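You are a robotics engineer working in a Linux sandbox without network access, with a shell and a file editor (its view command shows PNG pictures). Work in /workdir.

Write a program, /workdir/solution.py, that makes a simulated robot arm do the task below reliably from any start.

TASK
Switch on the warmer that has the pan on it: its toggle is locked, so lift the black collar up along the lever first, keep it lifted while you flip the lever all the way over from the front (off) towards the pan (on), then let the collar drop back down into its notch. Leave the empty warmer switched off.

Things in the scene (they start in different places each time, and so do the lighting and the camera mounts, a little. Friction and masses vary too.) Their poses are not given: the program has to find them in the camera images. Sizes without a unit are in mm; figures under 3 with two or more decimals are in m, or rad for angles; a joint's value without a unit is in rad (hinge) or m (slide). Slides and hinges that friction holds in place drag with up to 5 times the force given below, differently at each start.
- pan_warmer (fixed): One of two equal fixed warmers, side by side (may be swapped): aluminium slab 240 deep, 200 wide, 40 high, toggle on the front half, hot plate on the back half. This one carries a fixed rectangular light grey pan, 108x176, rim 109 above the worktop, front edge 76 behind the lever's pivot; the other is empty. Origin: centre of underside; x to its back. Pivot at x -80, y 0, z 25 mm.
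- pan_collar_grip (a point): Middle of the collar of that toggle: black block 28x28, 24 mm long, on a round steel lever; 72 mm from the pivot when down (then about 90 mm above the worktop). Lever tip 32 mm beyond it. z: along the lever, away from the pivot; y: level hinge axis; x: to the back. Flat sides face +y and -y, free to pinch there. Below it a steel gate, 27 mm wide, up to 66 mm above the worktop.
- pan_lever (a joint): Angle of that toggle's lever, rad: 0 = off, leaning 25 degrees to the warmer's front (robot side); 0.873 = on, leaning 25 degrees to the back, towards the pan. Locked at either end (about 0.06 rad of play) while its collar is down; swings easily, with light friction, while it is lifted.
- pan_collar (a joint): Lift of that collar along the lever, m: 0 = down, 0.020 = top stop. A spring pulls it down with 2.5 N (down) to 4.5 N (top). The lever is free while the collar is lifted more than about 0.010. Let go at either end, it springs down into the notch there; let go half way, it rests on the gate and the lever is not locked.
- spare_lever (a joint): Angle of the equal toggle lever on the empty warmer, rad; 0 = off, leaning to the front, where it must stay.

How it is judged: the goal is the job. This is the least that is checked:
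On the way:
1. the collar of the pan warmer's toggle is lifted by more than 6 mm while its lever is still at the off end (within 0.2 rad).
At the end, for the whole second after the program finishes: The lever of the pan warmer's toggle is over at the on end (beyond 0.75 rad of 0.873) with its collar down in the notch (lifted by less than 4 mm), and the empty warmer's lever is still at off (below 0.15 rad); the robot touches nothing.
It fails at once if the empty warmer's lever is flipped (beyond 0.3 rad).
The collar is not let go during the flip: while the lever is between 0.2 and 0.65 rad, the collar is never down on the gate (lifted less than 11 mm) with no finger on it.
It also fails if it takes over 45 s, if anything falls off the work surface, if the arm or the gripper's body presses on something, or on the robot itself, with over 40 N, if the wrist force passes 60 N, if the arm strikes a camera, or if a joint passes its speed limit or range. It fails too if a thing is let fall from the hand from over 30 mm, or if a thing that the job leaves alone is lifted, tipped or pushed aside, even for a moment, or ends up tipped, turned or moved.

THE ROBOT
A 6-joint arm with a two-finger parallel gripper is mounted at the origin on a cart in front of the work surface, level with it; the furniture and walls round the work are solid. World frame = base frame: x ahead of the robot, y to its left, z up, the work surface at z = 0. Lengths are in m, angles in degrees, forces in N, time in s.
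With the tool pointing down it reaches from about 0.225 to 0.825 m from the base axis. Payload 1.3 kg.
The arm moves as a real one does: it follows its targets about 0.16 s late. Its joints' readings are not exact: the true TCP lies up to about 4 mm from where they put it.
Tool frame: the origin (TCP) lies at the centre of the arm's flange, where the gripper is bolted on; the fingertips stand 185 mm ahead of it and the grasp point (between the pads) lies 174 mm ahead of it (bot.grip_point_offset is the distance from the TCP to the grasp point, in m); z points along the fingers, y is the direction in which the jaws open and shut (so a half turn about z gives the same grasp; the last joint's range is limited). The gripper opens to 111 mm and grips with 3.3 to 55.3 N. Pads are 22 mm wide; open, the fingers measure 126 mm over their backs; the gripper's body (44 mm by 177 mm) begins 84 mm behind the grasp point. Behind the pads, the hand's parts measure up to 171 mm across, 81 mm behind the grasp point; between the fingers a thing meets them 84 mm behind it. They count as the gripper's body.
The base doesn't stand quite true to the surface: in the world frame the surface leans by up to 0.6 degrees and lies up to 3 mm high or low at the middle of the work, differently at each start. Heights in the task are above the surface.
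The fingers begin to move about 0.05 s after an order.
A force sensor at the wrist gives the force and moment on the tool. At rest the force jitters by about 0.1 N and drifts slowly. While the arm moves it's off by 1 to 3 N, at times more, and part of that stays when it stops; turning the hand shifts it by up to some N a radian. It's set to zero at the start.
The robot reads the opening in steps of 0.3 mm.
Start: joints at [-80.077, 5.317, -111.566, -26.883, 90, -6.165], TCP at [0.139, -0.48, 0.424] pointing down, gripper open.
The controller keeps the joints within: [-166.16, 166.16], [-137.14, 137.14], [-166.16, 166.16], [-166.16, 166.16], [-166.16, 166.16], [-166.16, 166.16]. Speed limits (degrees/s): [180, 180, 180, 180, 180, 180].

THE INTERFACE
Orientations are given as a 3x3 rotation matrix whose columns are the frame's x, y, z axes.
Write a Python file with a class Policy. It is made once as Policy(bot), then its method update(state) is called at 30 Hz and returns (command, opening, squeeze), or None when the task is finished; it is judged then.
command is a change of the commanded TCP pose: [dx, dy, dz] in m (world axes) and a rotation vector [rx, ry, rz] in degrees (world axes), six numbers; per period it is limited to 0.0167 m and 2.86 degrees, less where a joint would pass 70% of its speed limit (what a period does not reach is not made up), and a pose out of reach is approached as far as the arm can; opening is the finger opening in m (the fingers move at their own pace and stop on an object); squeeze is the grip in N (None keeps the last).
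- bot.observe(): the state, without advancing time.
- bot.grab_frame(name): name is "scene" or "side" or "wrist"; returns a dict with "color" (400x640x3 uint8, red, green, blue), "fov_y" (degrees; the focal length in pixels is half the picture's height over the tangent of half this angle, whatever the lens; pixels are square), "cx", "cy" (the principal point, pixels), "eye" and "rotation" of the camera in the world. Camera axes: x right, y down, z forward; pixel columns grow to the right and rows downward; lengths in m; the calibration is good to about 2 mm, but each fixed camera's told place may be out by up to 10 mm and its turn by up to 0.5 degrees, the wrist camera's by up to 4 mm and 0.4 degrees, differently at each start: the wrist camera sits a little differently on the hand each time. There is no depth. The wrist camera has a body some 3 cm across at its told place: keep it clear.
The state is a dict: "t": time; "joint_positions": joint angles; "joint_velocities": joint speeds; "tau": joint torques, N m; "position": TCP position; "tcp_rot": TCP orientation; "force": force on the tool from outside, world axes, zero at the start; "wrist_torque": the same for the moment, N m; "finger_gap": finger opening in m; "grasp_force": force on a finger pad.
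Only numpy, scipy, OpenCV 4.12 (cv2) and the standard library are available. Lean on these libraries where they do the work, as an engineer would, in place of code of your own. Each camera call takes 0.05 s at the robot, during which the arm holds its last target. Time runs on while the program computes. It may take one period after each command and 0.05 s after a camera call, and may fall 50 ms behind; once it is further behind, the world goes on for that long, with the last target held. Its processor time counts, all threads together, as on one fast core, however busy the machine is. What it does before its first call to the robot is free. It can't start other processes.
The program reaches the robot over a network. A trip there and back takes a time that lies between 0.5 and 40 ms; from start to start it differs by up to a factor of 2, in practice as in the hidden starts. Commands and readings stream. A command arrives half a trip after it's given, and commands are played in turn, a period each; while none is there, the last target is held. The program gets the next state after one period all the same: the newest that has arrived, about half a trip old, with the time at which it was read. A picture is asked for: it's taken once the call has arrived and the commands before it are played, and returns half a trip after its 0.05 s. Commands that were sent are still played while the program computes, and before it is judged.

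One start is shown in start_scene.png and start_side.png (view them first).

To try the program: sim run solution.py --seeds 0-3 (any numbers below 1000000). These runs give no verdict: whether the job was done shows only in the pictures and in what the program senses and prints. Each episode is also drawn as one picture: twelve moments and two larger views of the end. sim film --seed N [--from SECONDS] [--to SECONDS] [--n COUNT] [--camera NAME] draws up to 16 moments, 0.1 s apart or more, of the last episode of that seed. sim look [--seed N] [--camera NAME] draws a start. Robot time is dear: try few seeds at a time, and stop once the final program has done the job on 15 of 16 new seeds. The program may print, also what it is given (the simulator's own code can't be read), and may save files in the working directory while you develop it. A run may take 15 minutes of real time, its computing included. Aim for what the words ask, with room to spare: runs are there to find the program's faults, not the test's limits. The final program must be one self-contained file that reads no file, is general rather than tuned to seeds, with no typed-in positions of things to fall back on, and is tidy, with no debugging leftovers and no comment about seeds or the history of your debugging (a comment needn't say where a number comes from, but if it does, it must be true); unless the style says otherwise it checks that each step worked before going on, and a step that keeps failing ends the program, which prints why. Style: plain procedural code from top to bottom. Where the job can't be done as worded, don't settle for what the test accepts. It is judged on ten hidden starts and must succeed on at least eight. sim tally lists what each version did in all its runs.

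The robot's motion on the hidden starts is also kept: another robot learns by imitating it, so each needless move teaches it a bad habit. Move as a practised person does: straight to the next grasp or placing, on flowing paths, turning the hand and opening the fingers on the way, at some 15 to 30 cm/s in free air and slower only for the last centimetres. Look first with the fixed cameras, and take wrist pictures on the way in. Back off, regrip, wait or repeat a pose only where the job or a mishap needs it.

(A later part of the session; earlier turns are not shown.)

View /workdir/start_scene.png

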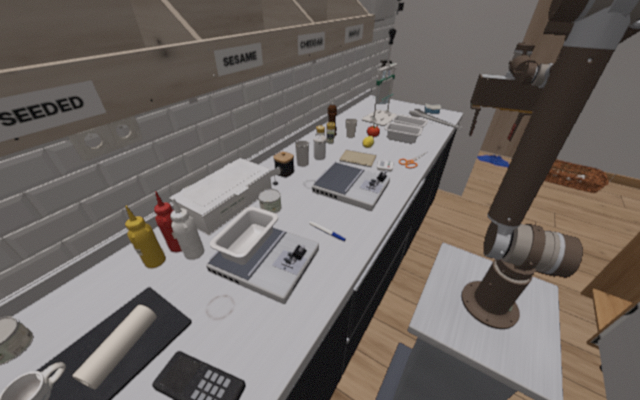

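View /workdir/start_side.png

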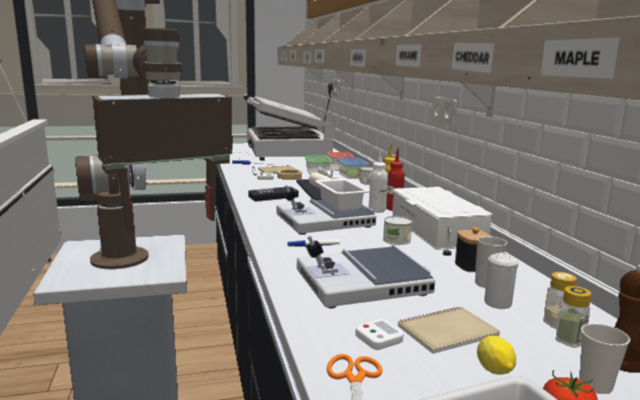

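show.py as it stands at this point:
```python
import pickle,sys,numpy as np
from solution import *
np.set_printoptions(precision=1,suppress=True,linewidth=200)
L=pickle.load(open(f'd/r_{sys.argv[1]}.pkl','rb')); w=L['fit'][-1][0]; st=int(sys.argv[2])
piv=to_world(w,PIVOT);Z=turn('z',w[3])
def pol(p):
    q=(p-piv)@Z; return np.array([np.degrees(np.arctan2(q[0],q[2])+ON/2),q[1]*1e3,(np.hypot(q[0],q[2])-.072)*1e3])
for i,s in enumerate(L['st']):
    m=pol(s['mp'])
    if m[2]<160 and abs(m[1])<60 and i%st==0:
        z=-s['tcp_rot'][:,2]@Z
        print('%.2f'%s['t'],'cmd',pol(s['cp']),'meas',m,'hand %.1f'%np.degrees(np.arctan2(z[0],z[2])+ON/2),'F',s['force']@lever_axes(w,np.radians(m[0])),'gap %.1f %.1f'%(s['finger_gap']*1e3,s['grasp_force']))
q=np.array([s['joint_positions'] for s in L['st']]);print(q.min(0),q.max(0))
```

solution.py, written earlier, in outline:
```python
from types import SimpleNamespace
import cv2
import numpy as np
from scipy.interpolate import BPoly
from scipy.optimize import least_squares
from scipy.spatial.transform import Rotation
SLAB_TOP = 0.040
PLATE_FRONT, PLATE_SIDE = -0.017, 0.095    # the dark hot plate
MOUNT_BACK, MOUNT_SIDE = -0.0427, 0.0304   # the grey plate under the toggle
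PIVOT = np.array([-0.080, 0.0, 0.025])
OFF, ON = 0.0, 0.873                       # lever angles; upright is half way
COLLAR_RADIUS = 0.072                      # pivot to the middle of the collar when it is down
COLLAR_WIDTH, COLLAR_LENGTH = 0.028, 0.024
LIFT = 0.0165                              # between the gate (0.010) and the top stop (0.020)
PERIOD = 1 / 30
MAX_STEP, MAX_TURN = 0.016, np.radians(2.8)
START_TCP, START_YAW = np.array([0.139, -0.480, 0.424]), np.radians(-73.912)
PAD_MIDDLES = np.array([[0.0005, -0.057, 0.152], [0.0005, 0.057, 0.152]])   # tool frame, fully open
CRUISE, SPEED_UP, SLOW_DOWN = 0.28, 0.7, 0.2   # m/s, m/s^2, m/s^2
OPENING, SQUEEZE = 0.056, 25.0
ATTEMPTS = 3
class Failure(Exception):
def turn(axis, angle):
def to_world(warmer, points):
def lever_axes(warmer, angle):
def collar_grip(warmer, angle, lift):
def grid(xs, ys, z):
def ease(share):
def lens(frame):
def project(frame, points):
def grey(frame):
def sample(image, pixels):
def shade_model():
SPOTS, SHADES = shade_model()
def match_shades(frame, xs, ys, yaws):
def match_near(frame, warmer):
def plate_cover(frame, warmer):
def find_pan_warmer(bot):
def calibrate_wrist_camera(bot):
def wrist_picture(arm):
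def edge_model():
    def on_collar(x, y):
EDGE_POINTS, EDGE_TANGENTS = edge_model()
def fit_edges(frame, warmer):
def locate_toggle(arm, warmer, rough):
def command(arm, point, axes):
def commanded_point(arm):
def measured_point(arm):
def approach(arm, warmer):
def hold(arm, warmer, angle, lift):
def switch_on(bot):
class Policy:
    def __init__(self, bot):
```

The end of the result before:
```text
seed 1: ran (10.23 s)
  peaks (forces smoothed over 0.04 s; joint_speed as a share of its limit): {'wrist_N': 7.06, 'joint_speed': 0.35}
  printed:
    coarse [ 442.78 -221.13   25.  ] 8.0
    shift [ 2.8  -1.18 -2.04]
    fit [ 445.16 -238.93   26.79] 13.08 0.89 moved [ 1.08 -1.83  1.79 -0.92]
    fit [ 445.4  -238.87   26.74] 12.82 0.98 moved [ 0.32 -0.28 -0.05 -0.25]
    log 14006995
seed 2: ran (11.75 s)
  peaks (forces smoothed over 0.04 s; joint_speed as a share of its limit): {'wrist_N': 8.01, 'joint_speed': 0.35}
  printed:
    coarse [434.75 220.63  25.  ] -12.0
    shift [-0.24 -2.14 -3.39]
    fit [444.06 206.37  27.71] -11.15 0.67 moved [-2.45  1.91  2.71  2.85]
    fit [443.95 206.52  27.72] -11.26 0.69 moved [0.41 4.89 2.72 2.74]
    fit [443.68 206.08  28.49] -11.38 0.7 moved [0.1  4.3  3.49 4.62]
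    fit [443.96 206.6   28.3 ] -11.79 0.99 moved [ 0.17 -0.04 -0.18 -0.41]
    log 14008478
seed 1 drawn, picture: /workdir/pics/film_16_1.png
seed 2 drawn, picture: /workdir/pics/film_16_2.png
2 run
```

```bash
cd /workdir; python3 show.py 14006995 3; python3 show.py 14008478 3; cat > fr.py <<'E'
import pickle,sys
from solution import *
rows=[]
for k in sys.argv[1:]:
    L=pickle.load(open(f'd/r_{k}.pkl','rb')); F=[f for n,f in L['fr'] if n=='wrist'][1:]
    r=[]
    for f in [F[0]]+F[-3:]:
        f=dict(f,eye=f['eye']+f['rotation']@L['shift']); im=np.clip(f['color']*1.5,0,255).astype('u1')
        for q in project(f,to_world(L['fit'][-1][0],EDGE_POINTS)): cv2.circle(im,tuple(np.round(q).astype(int).tolist()),0,(255,0,0),-1)
        r.append(im)
    rows+= [np.hstack(r[:2]),np.hstack(r[2:])]
cv2.imwrite('pics/w.png',np.vstack(rows)[...,::-1])
E
python3 fr.py 14006995 14008478
```

View /workdir/pics/w.png

View /workdir/pics/film_16_1.png

```text
1.66 cmd [ -2.8  -3.  111.8] meas [ -4.8  -2.7 144.7] hand 1.6 F [-0.4  2.5  0.1] gap 55.9 0.0
1.76 cmd [-1.7 -2.7 91.9] meas [ -3.1  -1.4 124.6] hand 0.7 F [-0.9  0.8 -0.1] gap 55.9 0.0
1.86 cmd [-1.  -1.8 73.3] meas [ -1.7  -1.7 104.8] hand 0.3 F [1.3 1.3 1.9] gap 55.9 0.0
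2.02 cmd [-0.5 -0.9 56.5] meas [-0.5  0.3 76.8] hand 0.2 F [-0.8  1.2 -1.5] gap 55.9 0.0
2.12 cmd [-0.2 -0.4 41.7] meas [ 0.6  0.1 65.3] hand -0.1 F [-0.2  1.2 -0.2] gap 55.9 0.0
2.22 cmd [-0.1 -0.1 29. ] meas [ 1.   0.9 51.1] hand -0.0 F [ 0.5  0.8 -1.5] gap 55.9 0.0
2.32 cmd [-0.  -0.  18.4] meas [ 1.4  1.3 37.7] hand -0.0 F [ 1.   0.9 -0.5] gap 55.9 0.0
2.42 cmd [-0.   0.  10.1] meas [ 1.7  1.6 26.1] hand -0.0 F [0.2 0.1 0. ] gap 55.9 0.0
2.52 cmd [-0.  0.  4.] meas [ 1.8  2.1 16.3] hand 0.0 F [0.3 1.1 0.3] gap 55.9 0.0
2.62 cmd [-0.   0.   0.4] meas [1.6 2.6 8.7] hand 0.0 F [1.  0.9 0.1] gap 55.9 0.0
2.72 cmd [0. 0. 0.] meas [0.7 2.6 3.2] hand 0.1 F [ 0.2  0.4 -0.5] gap 55.9 0.0
2.82 cmd [0. 0. 0.] meas [-0.1  2.2  0.7] hand 0.1 F [-0.   0.7 -0.1] gap 55.9 0.0
2.92 cmd [0. 0. 0.] meas [-0.4  2.1 -0.3] hand 0.1 F [-0.1  0.8 -0.4] gap 55.9 0.0
3.02 cmd [0. 0. 0.] meas [-0.4  1.9 -0.7] hand 0.1 F [ 0.   0.9 -0.6] gap 53.3 0.0
3.12 cmd [0. 0. 0.] meas [-0.1  1.3 -0.6] hand 0.1 F [ 0.2  0.8 -0.4] gap 40.0 0.0
3.22 cmd [0. 0. 0.] meas [-0.2 -0.1 -0.4] hand 0.1 F [ 0.1 -1.6 -5.8] gap 27.8 25.0
3.32 cmd [0. 0. 0.] meas [-0.1 -0.  -0.5] hand 0.1 F [ 0.5 -0.7 -3. ] gap 27.8 25.0
3.42 cmd [0. 0. 0.] meas [-0.2 -0.1 -0.5] hand 0.1 F [ 1.1 -0.3 -3.2] gap 27.8 25.0
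3.52 cmd [0. 0. 0.] meas [-0.2 -0.1 -0.4] hand 0.0 F [ 0.9 -0.1 -3.3] gap 27.8 25.0
3.62 cmd [0. 0. 0.] meas [-0.2 -0.1 -0.4] hand -0.0 F [ 1.3  0.1 -3.7] gap 27.8 25.0
3.72 cmd [0.  0.  1.7] meas [-0.2 -0.1 -0.4] hand -0.0 F [ 1.2  0.2 -3.5] gap 27.8 25.0
3.82 cmd [ 0.  -0.   5.8] meas [-0.2 -0.2 -0.3] hand -0.1 F [ 1.9  0.6 -3.7] gap 27.8 25.0
3.92 cmd [ 0.   0.  10.7] meas [-0.2 -0.3  1.6] hand -0.1 F [ 2.2  0.6 -4.1] gap 27.8 25.0
4.02 cmd [ 0.  -0.  14.8] meas [-0.2 -0.3  6. ] hand -0.0 F [ 1.5  1.7 -4.5] gap 27.8 25.0
4.12 cmd [ 0.   0.  16.5] meas [-0.1 -0.3 10.6] hand -0.0 F [ 1.6  2.1 -4.5] gap 27.8 25.0
4.22 cmd [ 0.   0.  16.5] meas [-0.1 -0.3 14. ] hand -0.0 F [ 1.3  1.7 -4.8] gap 27.8 25.0
4.32 cmd [ 0.  -0.  16.5] meas [-0.1 -0.2 15.4] hand -0.0 F [ 1.7  1.7 -5.2] gap 27.8 25.0
4.42 cmd [ 0.6  0.  16.5] meas [-0.1 -0.2 15.9] hand -0.0 F [ 1.8  1.4 -5.2] gap 27.8 25.0
4.52 cmd [ 1.9  0.  16.5] meas [-0.1 -0.2 16.7] hand 0.1 F [ 2.9 -0.6 -5.2] gap 27.8 25.0
4.62 cmd [ 3.7 -0.  16.5] meas [ 0.5 -0.3 16.9] hand 0.9 F [ 1.9 -0.8 -5.1] gap 27.8 25.0
4.72 cmd [ 6.   0.  16.5] meas [ 1.9 -0.3 16.8] hand 2.4 F [ 2.1 -1.  -5.3] gap 27.8 25.0
4.82 cmd [ 8.8  0.  16.5] meas [ 4.  -0.3 16.6] hand 4.4 F [ 1.9 -0.6 -5.3] gap 27.8 25.0
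4.92 cmd [11.9 -0.  16.5] meas [ 6.4 -0.3 16.3] hand 6.9 F [ 1.9 -0.5 -5.4] gap 27.8 25.0
5.02 cmd [15.2  0.  16.5] meas [ 9.3 -0.4 16.1] hand 9.8 F [ 2.3 -1.4 -4.3] gap 27.8 25.0
5.12 cmd [18.8  0.  16.5] meas [12.5 -0.4 15.8] hand 13.0 F [ 2.7 -1.2 -5.1] gap 27.8 25.0
5.22 cmd [22.5  0.  16.5] meas [15.9 -0.5 15.4] hand 16.4 F [ 3.2 -0.6 -5.4] gap 27.8 25.0
5.32 cmd [26.3  0.  16.5] meas [19.5 -0.5 15.8] hand 20.0 F [ 2.6 -1.3 -4.8] gap 27.8 25.0
5.42 cmd [30.   0.  16.5] meas [23.2 -0.4 18. ] hand 23.5 F [ 2.6 -1.2 -5.8] gap 27.8 25.0
5.52 cmd [33.6  0.  16.5] meas [26.7 -0.4 18.5] hand 27.2 F [ 3.5 -1.6 -5.4] gap 27.8 25.0
5.62 cmd [37.1  0.  16.5] meas [30.  -0.4 18.2] hand 30.9 F [ 3.1 -0.8 -5.5] gap 27.8 25.0
5.72 cmd [40.2  0.  16.5] meas [33.  -0.5 17.5] hand 34.5 F [ 2.4 -1.4 -6.5] gap 27.8 25.0
5.82 cmd [43.1  0.  16.5] meas [36.2 -0.5 17.2] hand 37.8 F [ 2.8 -1.3 -5.9] gap 27.8 25.0
5.92 cmd [45.6  0.  16.5] meas [39.1 -0.5 16.8] hand 40.9 F [ 3.  -0.9 -5.8] gap 27.8 25.0
6.02 cmd [47.6  0.  16.5] meas [41.6 -0.5 16.4] hand 43.6 F [ 3.4 -0.9 -5.3] gap 27.8 25.0
6.12 cmd [49.   0.  16.5] meas [43.8 -0.5 16.2] hand 45.9 F [ 3.8 -0.9 -5.2] gap 27.8 25.0
6.22 cmd [49.9  0.  16.5] meas [45.5 -0.6 16. ] hand 47.6 F [ 3.4 -0.8 -4.7] gap 27.8 25.0
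6.32 cmd [50.   0.  16.5] meas [46.7 -0.6 15.8] hand 48.8 F [ 3.4 -0.8 -5.6] gap 27.8 25.0
6.42 cmd [50.   0.  16.5] meas [47.6 -0.5 15.3] hand 49.6 F [ 2.8 -0.4 -4.9] gap 27.8 25.0
6.52 cmd [50.   0.  16.5] meas [48.  -0.6 14.5] hand 49.9 F [ 2.2  0.3 -5.1] gap 27.8 25.0
6.62 cmd [50.   0.  16.5] meas [48.2 -0.6 14.2] hand 50.1 F [ 1.7  1.1 -5.1] gap 27.8 25.0
6.72 cmd [50.   0.  14.8] meas [48.4 -0.6 14. ] hand 50.1 F [ 0.7  1.3 -4.9] gap 27.8 24.9
6.82 cmd [50.   0.  10.7] meas [48.5 -0.7 13.3] hand 50.2 F [ 1.   2.  -5.2] gap 27.8 24.9
6.92 cmd [50.   0.   5.8] meas [48.9 -0.7 12. ] hand 50.2 F [-3.1  5.1 -4.5] gap 27.8 24.9
7.02 cmd [50.   0.   1.7] meas [49.1 -0.7  8.2] hand 50.3 F [-3.3  4.4 -4.4] gap 27.8 24.9
7.12 cmd [50. -0.  0.] meas [49.2 -0.6  4.4] hand 50.3 F [-3.7  4.7 -3.9] gap 27.8 25.0
7.22 cmd [50. -0.  0.] meas [49.3 -0.5  1.9] hand 50.3 F [-3.7  3.6 -4.1] gap 27.8 25.0
7.32 cmd [50. -0.  0.] meas [49.4 -0.5  1.2] hand 50.3 F [-4.3  3.3 -3.6] gap 27.8 25.0
7.42 cmd [50. -0.  0.] meas [49.4 -0.5  0.9] hand 50.3 F [-4.3  3.4 -3.7] gap 27.8 25.0
7.52 cmd [50. -0.  0.] meas [51.2 -1.8  3.3] hand 49.8 F [ 1.1  0.8 -0.7] gap 30.5 0.9
7.62 cmd [50. -0.  0.] meas [51.9 -1.   3.9] hand 49.7 F [ 0.8  0.8 -2.1] gap 43.8 0.0
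7.72 cmd [50. -0.  0.] meas [52.1 -1.3  5.2] hand 49.5 F [0.2 0.4 0.9] gap 54.2 0.0
7.82 cmd [50. -0.  0.] meas [51.5 -0.4  2.9] hand 49.7 F [ 0.   1.2 -0.5] gap 55.6 0.0
7.97 cmd [50.   0.   1.7] meas [50.6 -0.8  1.6] hand 49.8 F [ 0.9  0.8 -0.4] gap 55.9 0.0
8.07 cmd [50.   0.   9.4] meas [50.4 -1.   1.5] hand 49.8 F [0.6 0.8 0.1] gap 55.9 0.0
8.18 cmd [50.   0.  21.1] meas [48.9  1.3 -0.4] hand 50.5 F [ 0.9  1.1 -1.5] gap 55.9 0.0
8.28 cmd [50.   0.  34.5] meas [48.7 -0.5  7.3] hand 50.6 F [ 0.2  1.2 -0.9] gap 55.9 0.0
8.38 cmd [50.  0. 47.] meas [48.5 -3.1 20. ] hand 50.5 F [-0.1  0.2  0.5] gap 55.9 0.0
8.47 cmd [50.  -0.  56.4] meas [49.  -2.8 32.5] hand 50.4 F [ 1.6  1.  -1.2] gap 55.9 0.0
8.57 cmd [50. -0. 60.] meas [49.2 -2.9 43.5] hand 50.4 F [ 1.5  0.9 -0.5] gap 55.9 0.0
8.68 cmd [50. -0. 60.] meas [49.3 -2.6 51.4] hand 50.3 F [ 0.8  0.7 -1. ] gap 55.9 0.0
8.78 cmd [50. -0. 60.] meas [49.5 -1.7 55.3] hand 50.2 F [ 1.   0.7 -0.5] gap 55.9 0.0
8.88 cmd [50. -0. 60.] meas [49.6 -0.9 57. ] hand 50.2 F [ 0.6  0.7 -0.5] gap 55.9 0.0
[ -80.3   -6.7 -139.7  -89.2   74.4  -61.8] [-24.5  29.1 -95.3 -11.7 112.   -5.2]
3.16 cmd [  2.1 -36.  107.2] meas [  0.6 -48.8 119.9] hand 0.5 F [ 0.1 -0.7  0.7] gap 55.9 0.0
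3.26 cmd [  1.8 -23.   93. ] meas [  1.  -39.7 112.2] hand 0.3 F [-0.8 -0.7 -0.6] gap 55.9 0.0
3.36 cmd [  1.2 -13.   77.1] meas [  0.8 -28.1 100.1] hand 0.3 F [-0.  -0.2  0.3] gap 55.9 0.0
3.51 cmd [ 0.6 -6.4 60.9] meas [ -0.1 -13.5  77.8] hand 0.4 F [ 0.6  1.6 -0.9] gap 55.9 0.0
3.61 cmd [ 0.3 -2.6 45.8] meas [-0.3 -7.7 67.1] hand 0.3 F [-0.2  0.2  0.3] gap 55.9 0.0
3.71 cmd [ 0.1 -0.9 32.5] meas [-0.8 -3.6 53.7] hand 0.3 F [-0.  -0.3 -0.3] gap 55.9 0.0
3.81 cmd [ 0.  -0.3 21.3] meas [-1.6  0.1 40.7] hand 0.3 F [-0.8  1.5  0.4] gap 55.9 0.0
3.91 cmd [ 0.  -0.1 12.3] meas [-2.1  1.7 28.9] hand 0.2 F [-0.2  1.1  0.4] gap 55.9 0.0
4.01 cmd [-0.  -0.   5.6] meas [-2.4  2.5 19. ] hand 0.2 F [ 0.1  1.1 -1.3] gap 55.9 0.0
4.11 cmd [-0.  -0.   1.2] meas [-2.6  2.8 11.2] hand 0.2 F [-0.6  0.2 -0.3] gap 55.9 0.0
4.21 cmd [-0. -0.  0.] meas [-2.2  2.2  5.3] hand 0.1 F [-0.5  0.6 -0.3] gap 55.9 0.0
4.31 cmd [-0. -0.  0.] meas [-1.7  1.4  2. ] hand 0.1 F [-0.1  0.2 -0.6] gap 55.9 0.0
4.41 cmd [-0. -0.  0.] meas [-1.1  0.8  0.8] hand 0.1 F [-0.3  0.2 -0.3] gap 55.9 0.0
4.51 cmd [-0. -0.  0.] meas [-0.7  0.2  0.3] hand 0.0 F [-0.4  0.5 -0.1] gap 55.4 0.0
4.61 cmd [-0. -0.  0.] meas [-0.5 -0.2  0. ] hand 0.0 F [-0.1  0.2 -0.2] gap 43.8 0.0
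4.71 cmd [-0. -0.  0.] meas [-0.4 -0.3 -0.1] hand 0.0 F [ 0.9 -0.5 -1. ] gap 28.4 1.2
4.81 cmd [-0. -0.  0.] meas [-0.4 -0.1 -0.1] hand 0.0 F [-0.3  1.1 -0.8] gap 27.8 24.9
4.91 cmd [-0. -0.  0.] meas [-0.4 -0.1 -0.1] hand 0.0 F [-0.4  1.  -0.5] gap 27.8 24.9
5.01 cmd [-0. -0.  0.] meas [-0.4 -0.1 -0.1] hand 0.0 F [-0.4  0.9 -0.5] gap 27.8 24.9
5.11 cmd [-0. -0.  0.] meas [-0.4 -0.1 -0.1] hand 0.0 F [-0.4  1.  -0.7] gap 27.8 24.9
5.21 cmd [-0.  -0.   0.8] meas [-0.4 -0.1 -0.1] hand 0.0 F [-0.4  1.1 -0.5] gap 27.8 24.9
5.31 cmd [-0.  -0.   4.3] meas [-0.4 -0.1 -0.1] hand 0.0 F [-0.5  1.5 -0.6] gap 27.8 24.9
5.41 cmd [-0.  -0.   9.1] meas [-0.4 -0.1  0.4] hand 0.2 F [ 0.7  3.7 -3.9] gap 27.8 25.0
5.51 cmd [-0.  -0.  13.6] meas [-0.2 -0.1  4. ] hand 0.3 F [-1.9  2.3 -3.7] gap 27.8 25.0
5.61 cmd [-0.   0.  16.3] meas [-0.1 -0.1  9. ] hand 0.2 F [-1.7  2.5 -3.9] gap 27.8 25.0
5.71 cmd [-0.  -0.  16.5] meas [-0.1 -0.2 13.1] hand 0.1 F [-0.7  2.3 -4.6] gap 27.8 25.0
5.81 cmd [-0.  -0.  16.5] meas [-0.1 -0.2 15.1] hand 0.1 F [-1.   2.6 -5. ] gap 27.8 25.0
5.91 cmd [ 0.4 -0.  16.5] meas [-0.1 -0.2 15.8] hand 0.1 F [-0.5  2.6 -4.8] gap 27.8 25.0
6.01 cmd [ 1.4 -0.  16.5] meas [-0.1 -0.3 16.5] hand 0.2 F [ 0.9  4.  -5.1] gap 27.8 25.0
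6.11 cmd [ 3.  -0.  16.5] meas [ 0.1 -0.2 17. ] hand 0.9 F [ 0.9  4.1 -5.2] gap 27.8 25.0
6.21 cmd [ 5.2 -0.  16.5] meas [ 1.3 -0.1 17. ] hand 2.2 F [ 1.1  3.7 -5.2] gap 27.8 25.0
6.31 cmd [ 7.8 -0.  16.5] meas [ 3.2 -0.1 16.9] hand 4.1 F [ 1.5  3.8 -5. ] gap 27.8 25.0
6.41 cmd [10.8 -0.  16.5] meas [ 5.3 -0.1 16.5] hand 6.5 F [ 1.1  3.2 -5.2] gap 27.8 25.0
6.51 cmd [14.1 -0.  16.5] meas [ 8.  -0.1 16.1] hand 9.3 F [ 1.8  3.2 -4.8] gap 27.8 25.0
6.61 cmd [17.6  0.  16.5] meas [10.8 -0.1 15.6] hand 12.5 F [ 1.4  2.8 -5.8] gap 27.8 25.0
6.71 cmd [21.3 -0.  16.5] meas [14.  -0.1 15. ] hand 15.9 F [ 2.2  4.  -5.7] gap 27.8 25.0
6.81 cmd [25.   0.  16.5] meas [17.5 -0.1 14.5] hand 19.5 F [ 3.3  4.3 -4.2] gap 27.8 25.0
6.91 cmd [28.7 -0.  16.5] meas [20.9 -0.1 14.2] hand 23.2 F [ 1.1  3.7 -4.3] gap 27.8 25.0
7.01 cmd [32.4 -0.  16.5] meas [24.5 -0.2 16.4] hand 26.7 F [ 1.5  3.1 -4.8] gap 27.8 25.0
7.11 cmd [35.9 -0.  16.5] meas [28.1 -0.2 16.9] hand 30.3 F [ 2.2  3.6 -4.4] gap 27.8 25.0
7.21 cmd [39.2 -0.  16.5] meas [31.7 -0.2 16.9] hand 33.8 F [ 2.4  3.6 -4.9] gap 27.8 25.0
7.31 cmd [42.2 -0.  16.5] meas [34.9 -0.2 16.6] hand 37.2 F [ 2.2  3.  -5. ] gap 27.8 25.0
7.41 cmd [44.8 -0.  16.5] meas [37.9 -0.2 16.3] hand 40.4 F [ 2.2  2.5 -5.3] gap 27.8 25.0
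7.51 cmd [47.  -0.  16.5] meas [40.6 -0.2 16. ] hand 43.1 F [ 3.2  3.2 -5.5] gap 27.8 25.0
7.61 cmd [48.6 -0.  16.5] meas [43.  -0.1 15.7] hand 45.5 F [ 2.6  2.9 -4.1] gap 27.8 25.0
7.71 cmd [49.7 -0.  16.5] meas [44.8 -0.1 15.5] hand 47.4 F [ 2.7  2.8 -5.6] gap 27.8 25.0
7.81 cmd [50.  -0.  16.5] meas [46.1 -0.1 15.4] hand 48.7 F [ 1.8  2.6 -5.3] gap 27.8 25.0
7.91 cmd [50.  -0.  16.5] meas [47.1 -0.2 15.1] hand 49.6 F [ 1.3  2.3 -5.2] gap 27.8 25.0
8.01 cmd [50.  -0.  16.5] meas [47.7 -0.2 14.6] hand 50.0 F [ 0.4  2.5 -4.8] gap 27.8 25.0
8.11 cmd [50.  -0.  16.5] meas [48.1 -0.2 14.3] hand 50.2 F [-0.5  2.5 -4.5] gap 27.8 25.0
8.21 cmd [50.  -0.  15.7] meas [48.4 -0.3 14.1] hand 50.3 F [-1.7  2.2 -5.1] gap 27.8 24.9
8.31 cmd [50.  -0.  12.2] meas [48.5 -0.3 13.6] hand 50.4 F [-2.1  2.6 -5.1] gap 27.8 24.9
8.41 cmd [50.  -0.   7.4] meas [48.9 -0.2 12.7] hand 50.4 F [-4.6  0.8 -4.9] gap 27.8 24.9
8.51 cmd [50.  -0.   2.9] meas [49.7 -0.1 10.7] hand 50.2 F [-4.7  0.2 -4.3] gap 27.8 25.0
8.61 cmd [50.  -0.   0.2] meas [49.8 -0.2  6.5] hand 50.2 F [-5.   0.9 -4.7] gap 27.8 25.0
8.71 cmd [50. -0.  0.] meas [49.8 -0.2  3.4] hand 50.3 F [-5.6  1.5 -4.4] gap 27.8 25.0
8.81 cmd [50. -0.  0.] meas [49.8 -0.2  2.2] hand 50.3 F [-6.1  1.3 -3.6] gap 27.8 25.0
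8.91 cmd [50. -0.  0.] meas [49.8 -0.2  1.9] hand 50.3 F [-6.4  1.6 -3.7] gap 27.8 25.0
9.01 cmd [50. -0.  0.] meas [50.7 -0.6  2.2] hand 50.0 F [-1.9  2.8 -5.2] gap 28.4 1.8
9.11 cmd [50. -0.  0.] meas [54.8 -6.   6.2] hand 48.9 F [ 0.7 -0.1  0.5] gap 40.3 0.1
9.21 cmd [50. -0.  0.] meas [55.2 -7.3  6.4] hand 49.1 F [ 2.1 -0.1  0.2] gap 53.0 0.0
9.31 cmd [50. -0.  0.] meas [53.2 -4.6  3.7] hand 49.5 F [ 0.5  0.2 -0.9] gap 55.6 0.0
9.46 cmd [50.  -0.   0.4] meas [50.9 -0.8  1.5] hand 49.7 F [ 0.7  0.3 -0.1] gap 55.9 0.0
9.56 cmd [50.  -0.   6.2] meas [49.9  1.1  0.9] hand 49.7 F [ 0.2  0.6 -0.5] gap 55.9 0.0
9.66 cmd [50.  -0.  16.9] meas [48.8 -1.1 -0.4] hand 50.4 F [ 0.9 -0.4 -0.9] gap 55.9 0.0
9.76 cmd [50. -0. 30.] meas [48.7 -0.   4.5] hand 50.7 F [ 0.8 -0.3 -1.7] gap 55.9 0.0
9.86 cmd [50.  -0.  43.1] meas [49.2  1.2 16.4] hand 50.7 F [ 0.8  0.4 -1. ] gap 55.9 0.0
9.96 cmd [50.  -0.  53.8] meas [49.5  1.4 29.1] hand 50.6 F [ 0.4 -0.6 -0.3] gap 55.9 0.0
10.06 cmd [50.  -0.  59.6] meas [49.7  1.5 40.7] hand 50.6 F [0.1 0.2 0.7] gap 55.9 0.0
10.16 cmd [50. -0. 60.] meas [49.8  1.3 49.5] hand 50.5 F [ 0.   0.4 -0.3] gap 55.9 0.0
10.26 cmd [50. -0. 60.] meas [49.8  0.8 54.6] hand 50.3 F [ 0.3 -0.2 -0.1] gap 55.9 0.0
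10.36 cmd [50. -0. 60.] meas [49.8  0.1 56.6] hand 50.2 F [ 0.4 -0.  -0.5] gap 55.9 0.0
[ -80.   -24.7 -148.5 -101.5   74.3   -6.2] [ 29.3  28.8 -96.   -8.1 100.4  37.9]
```

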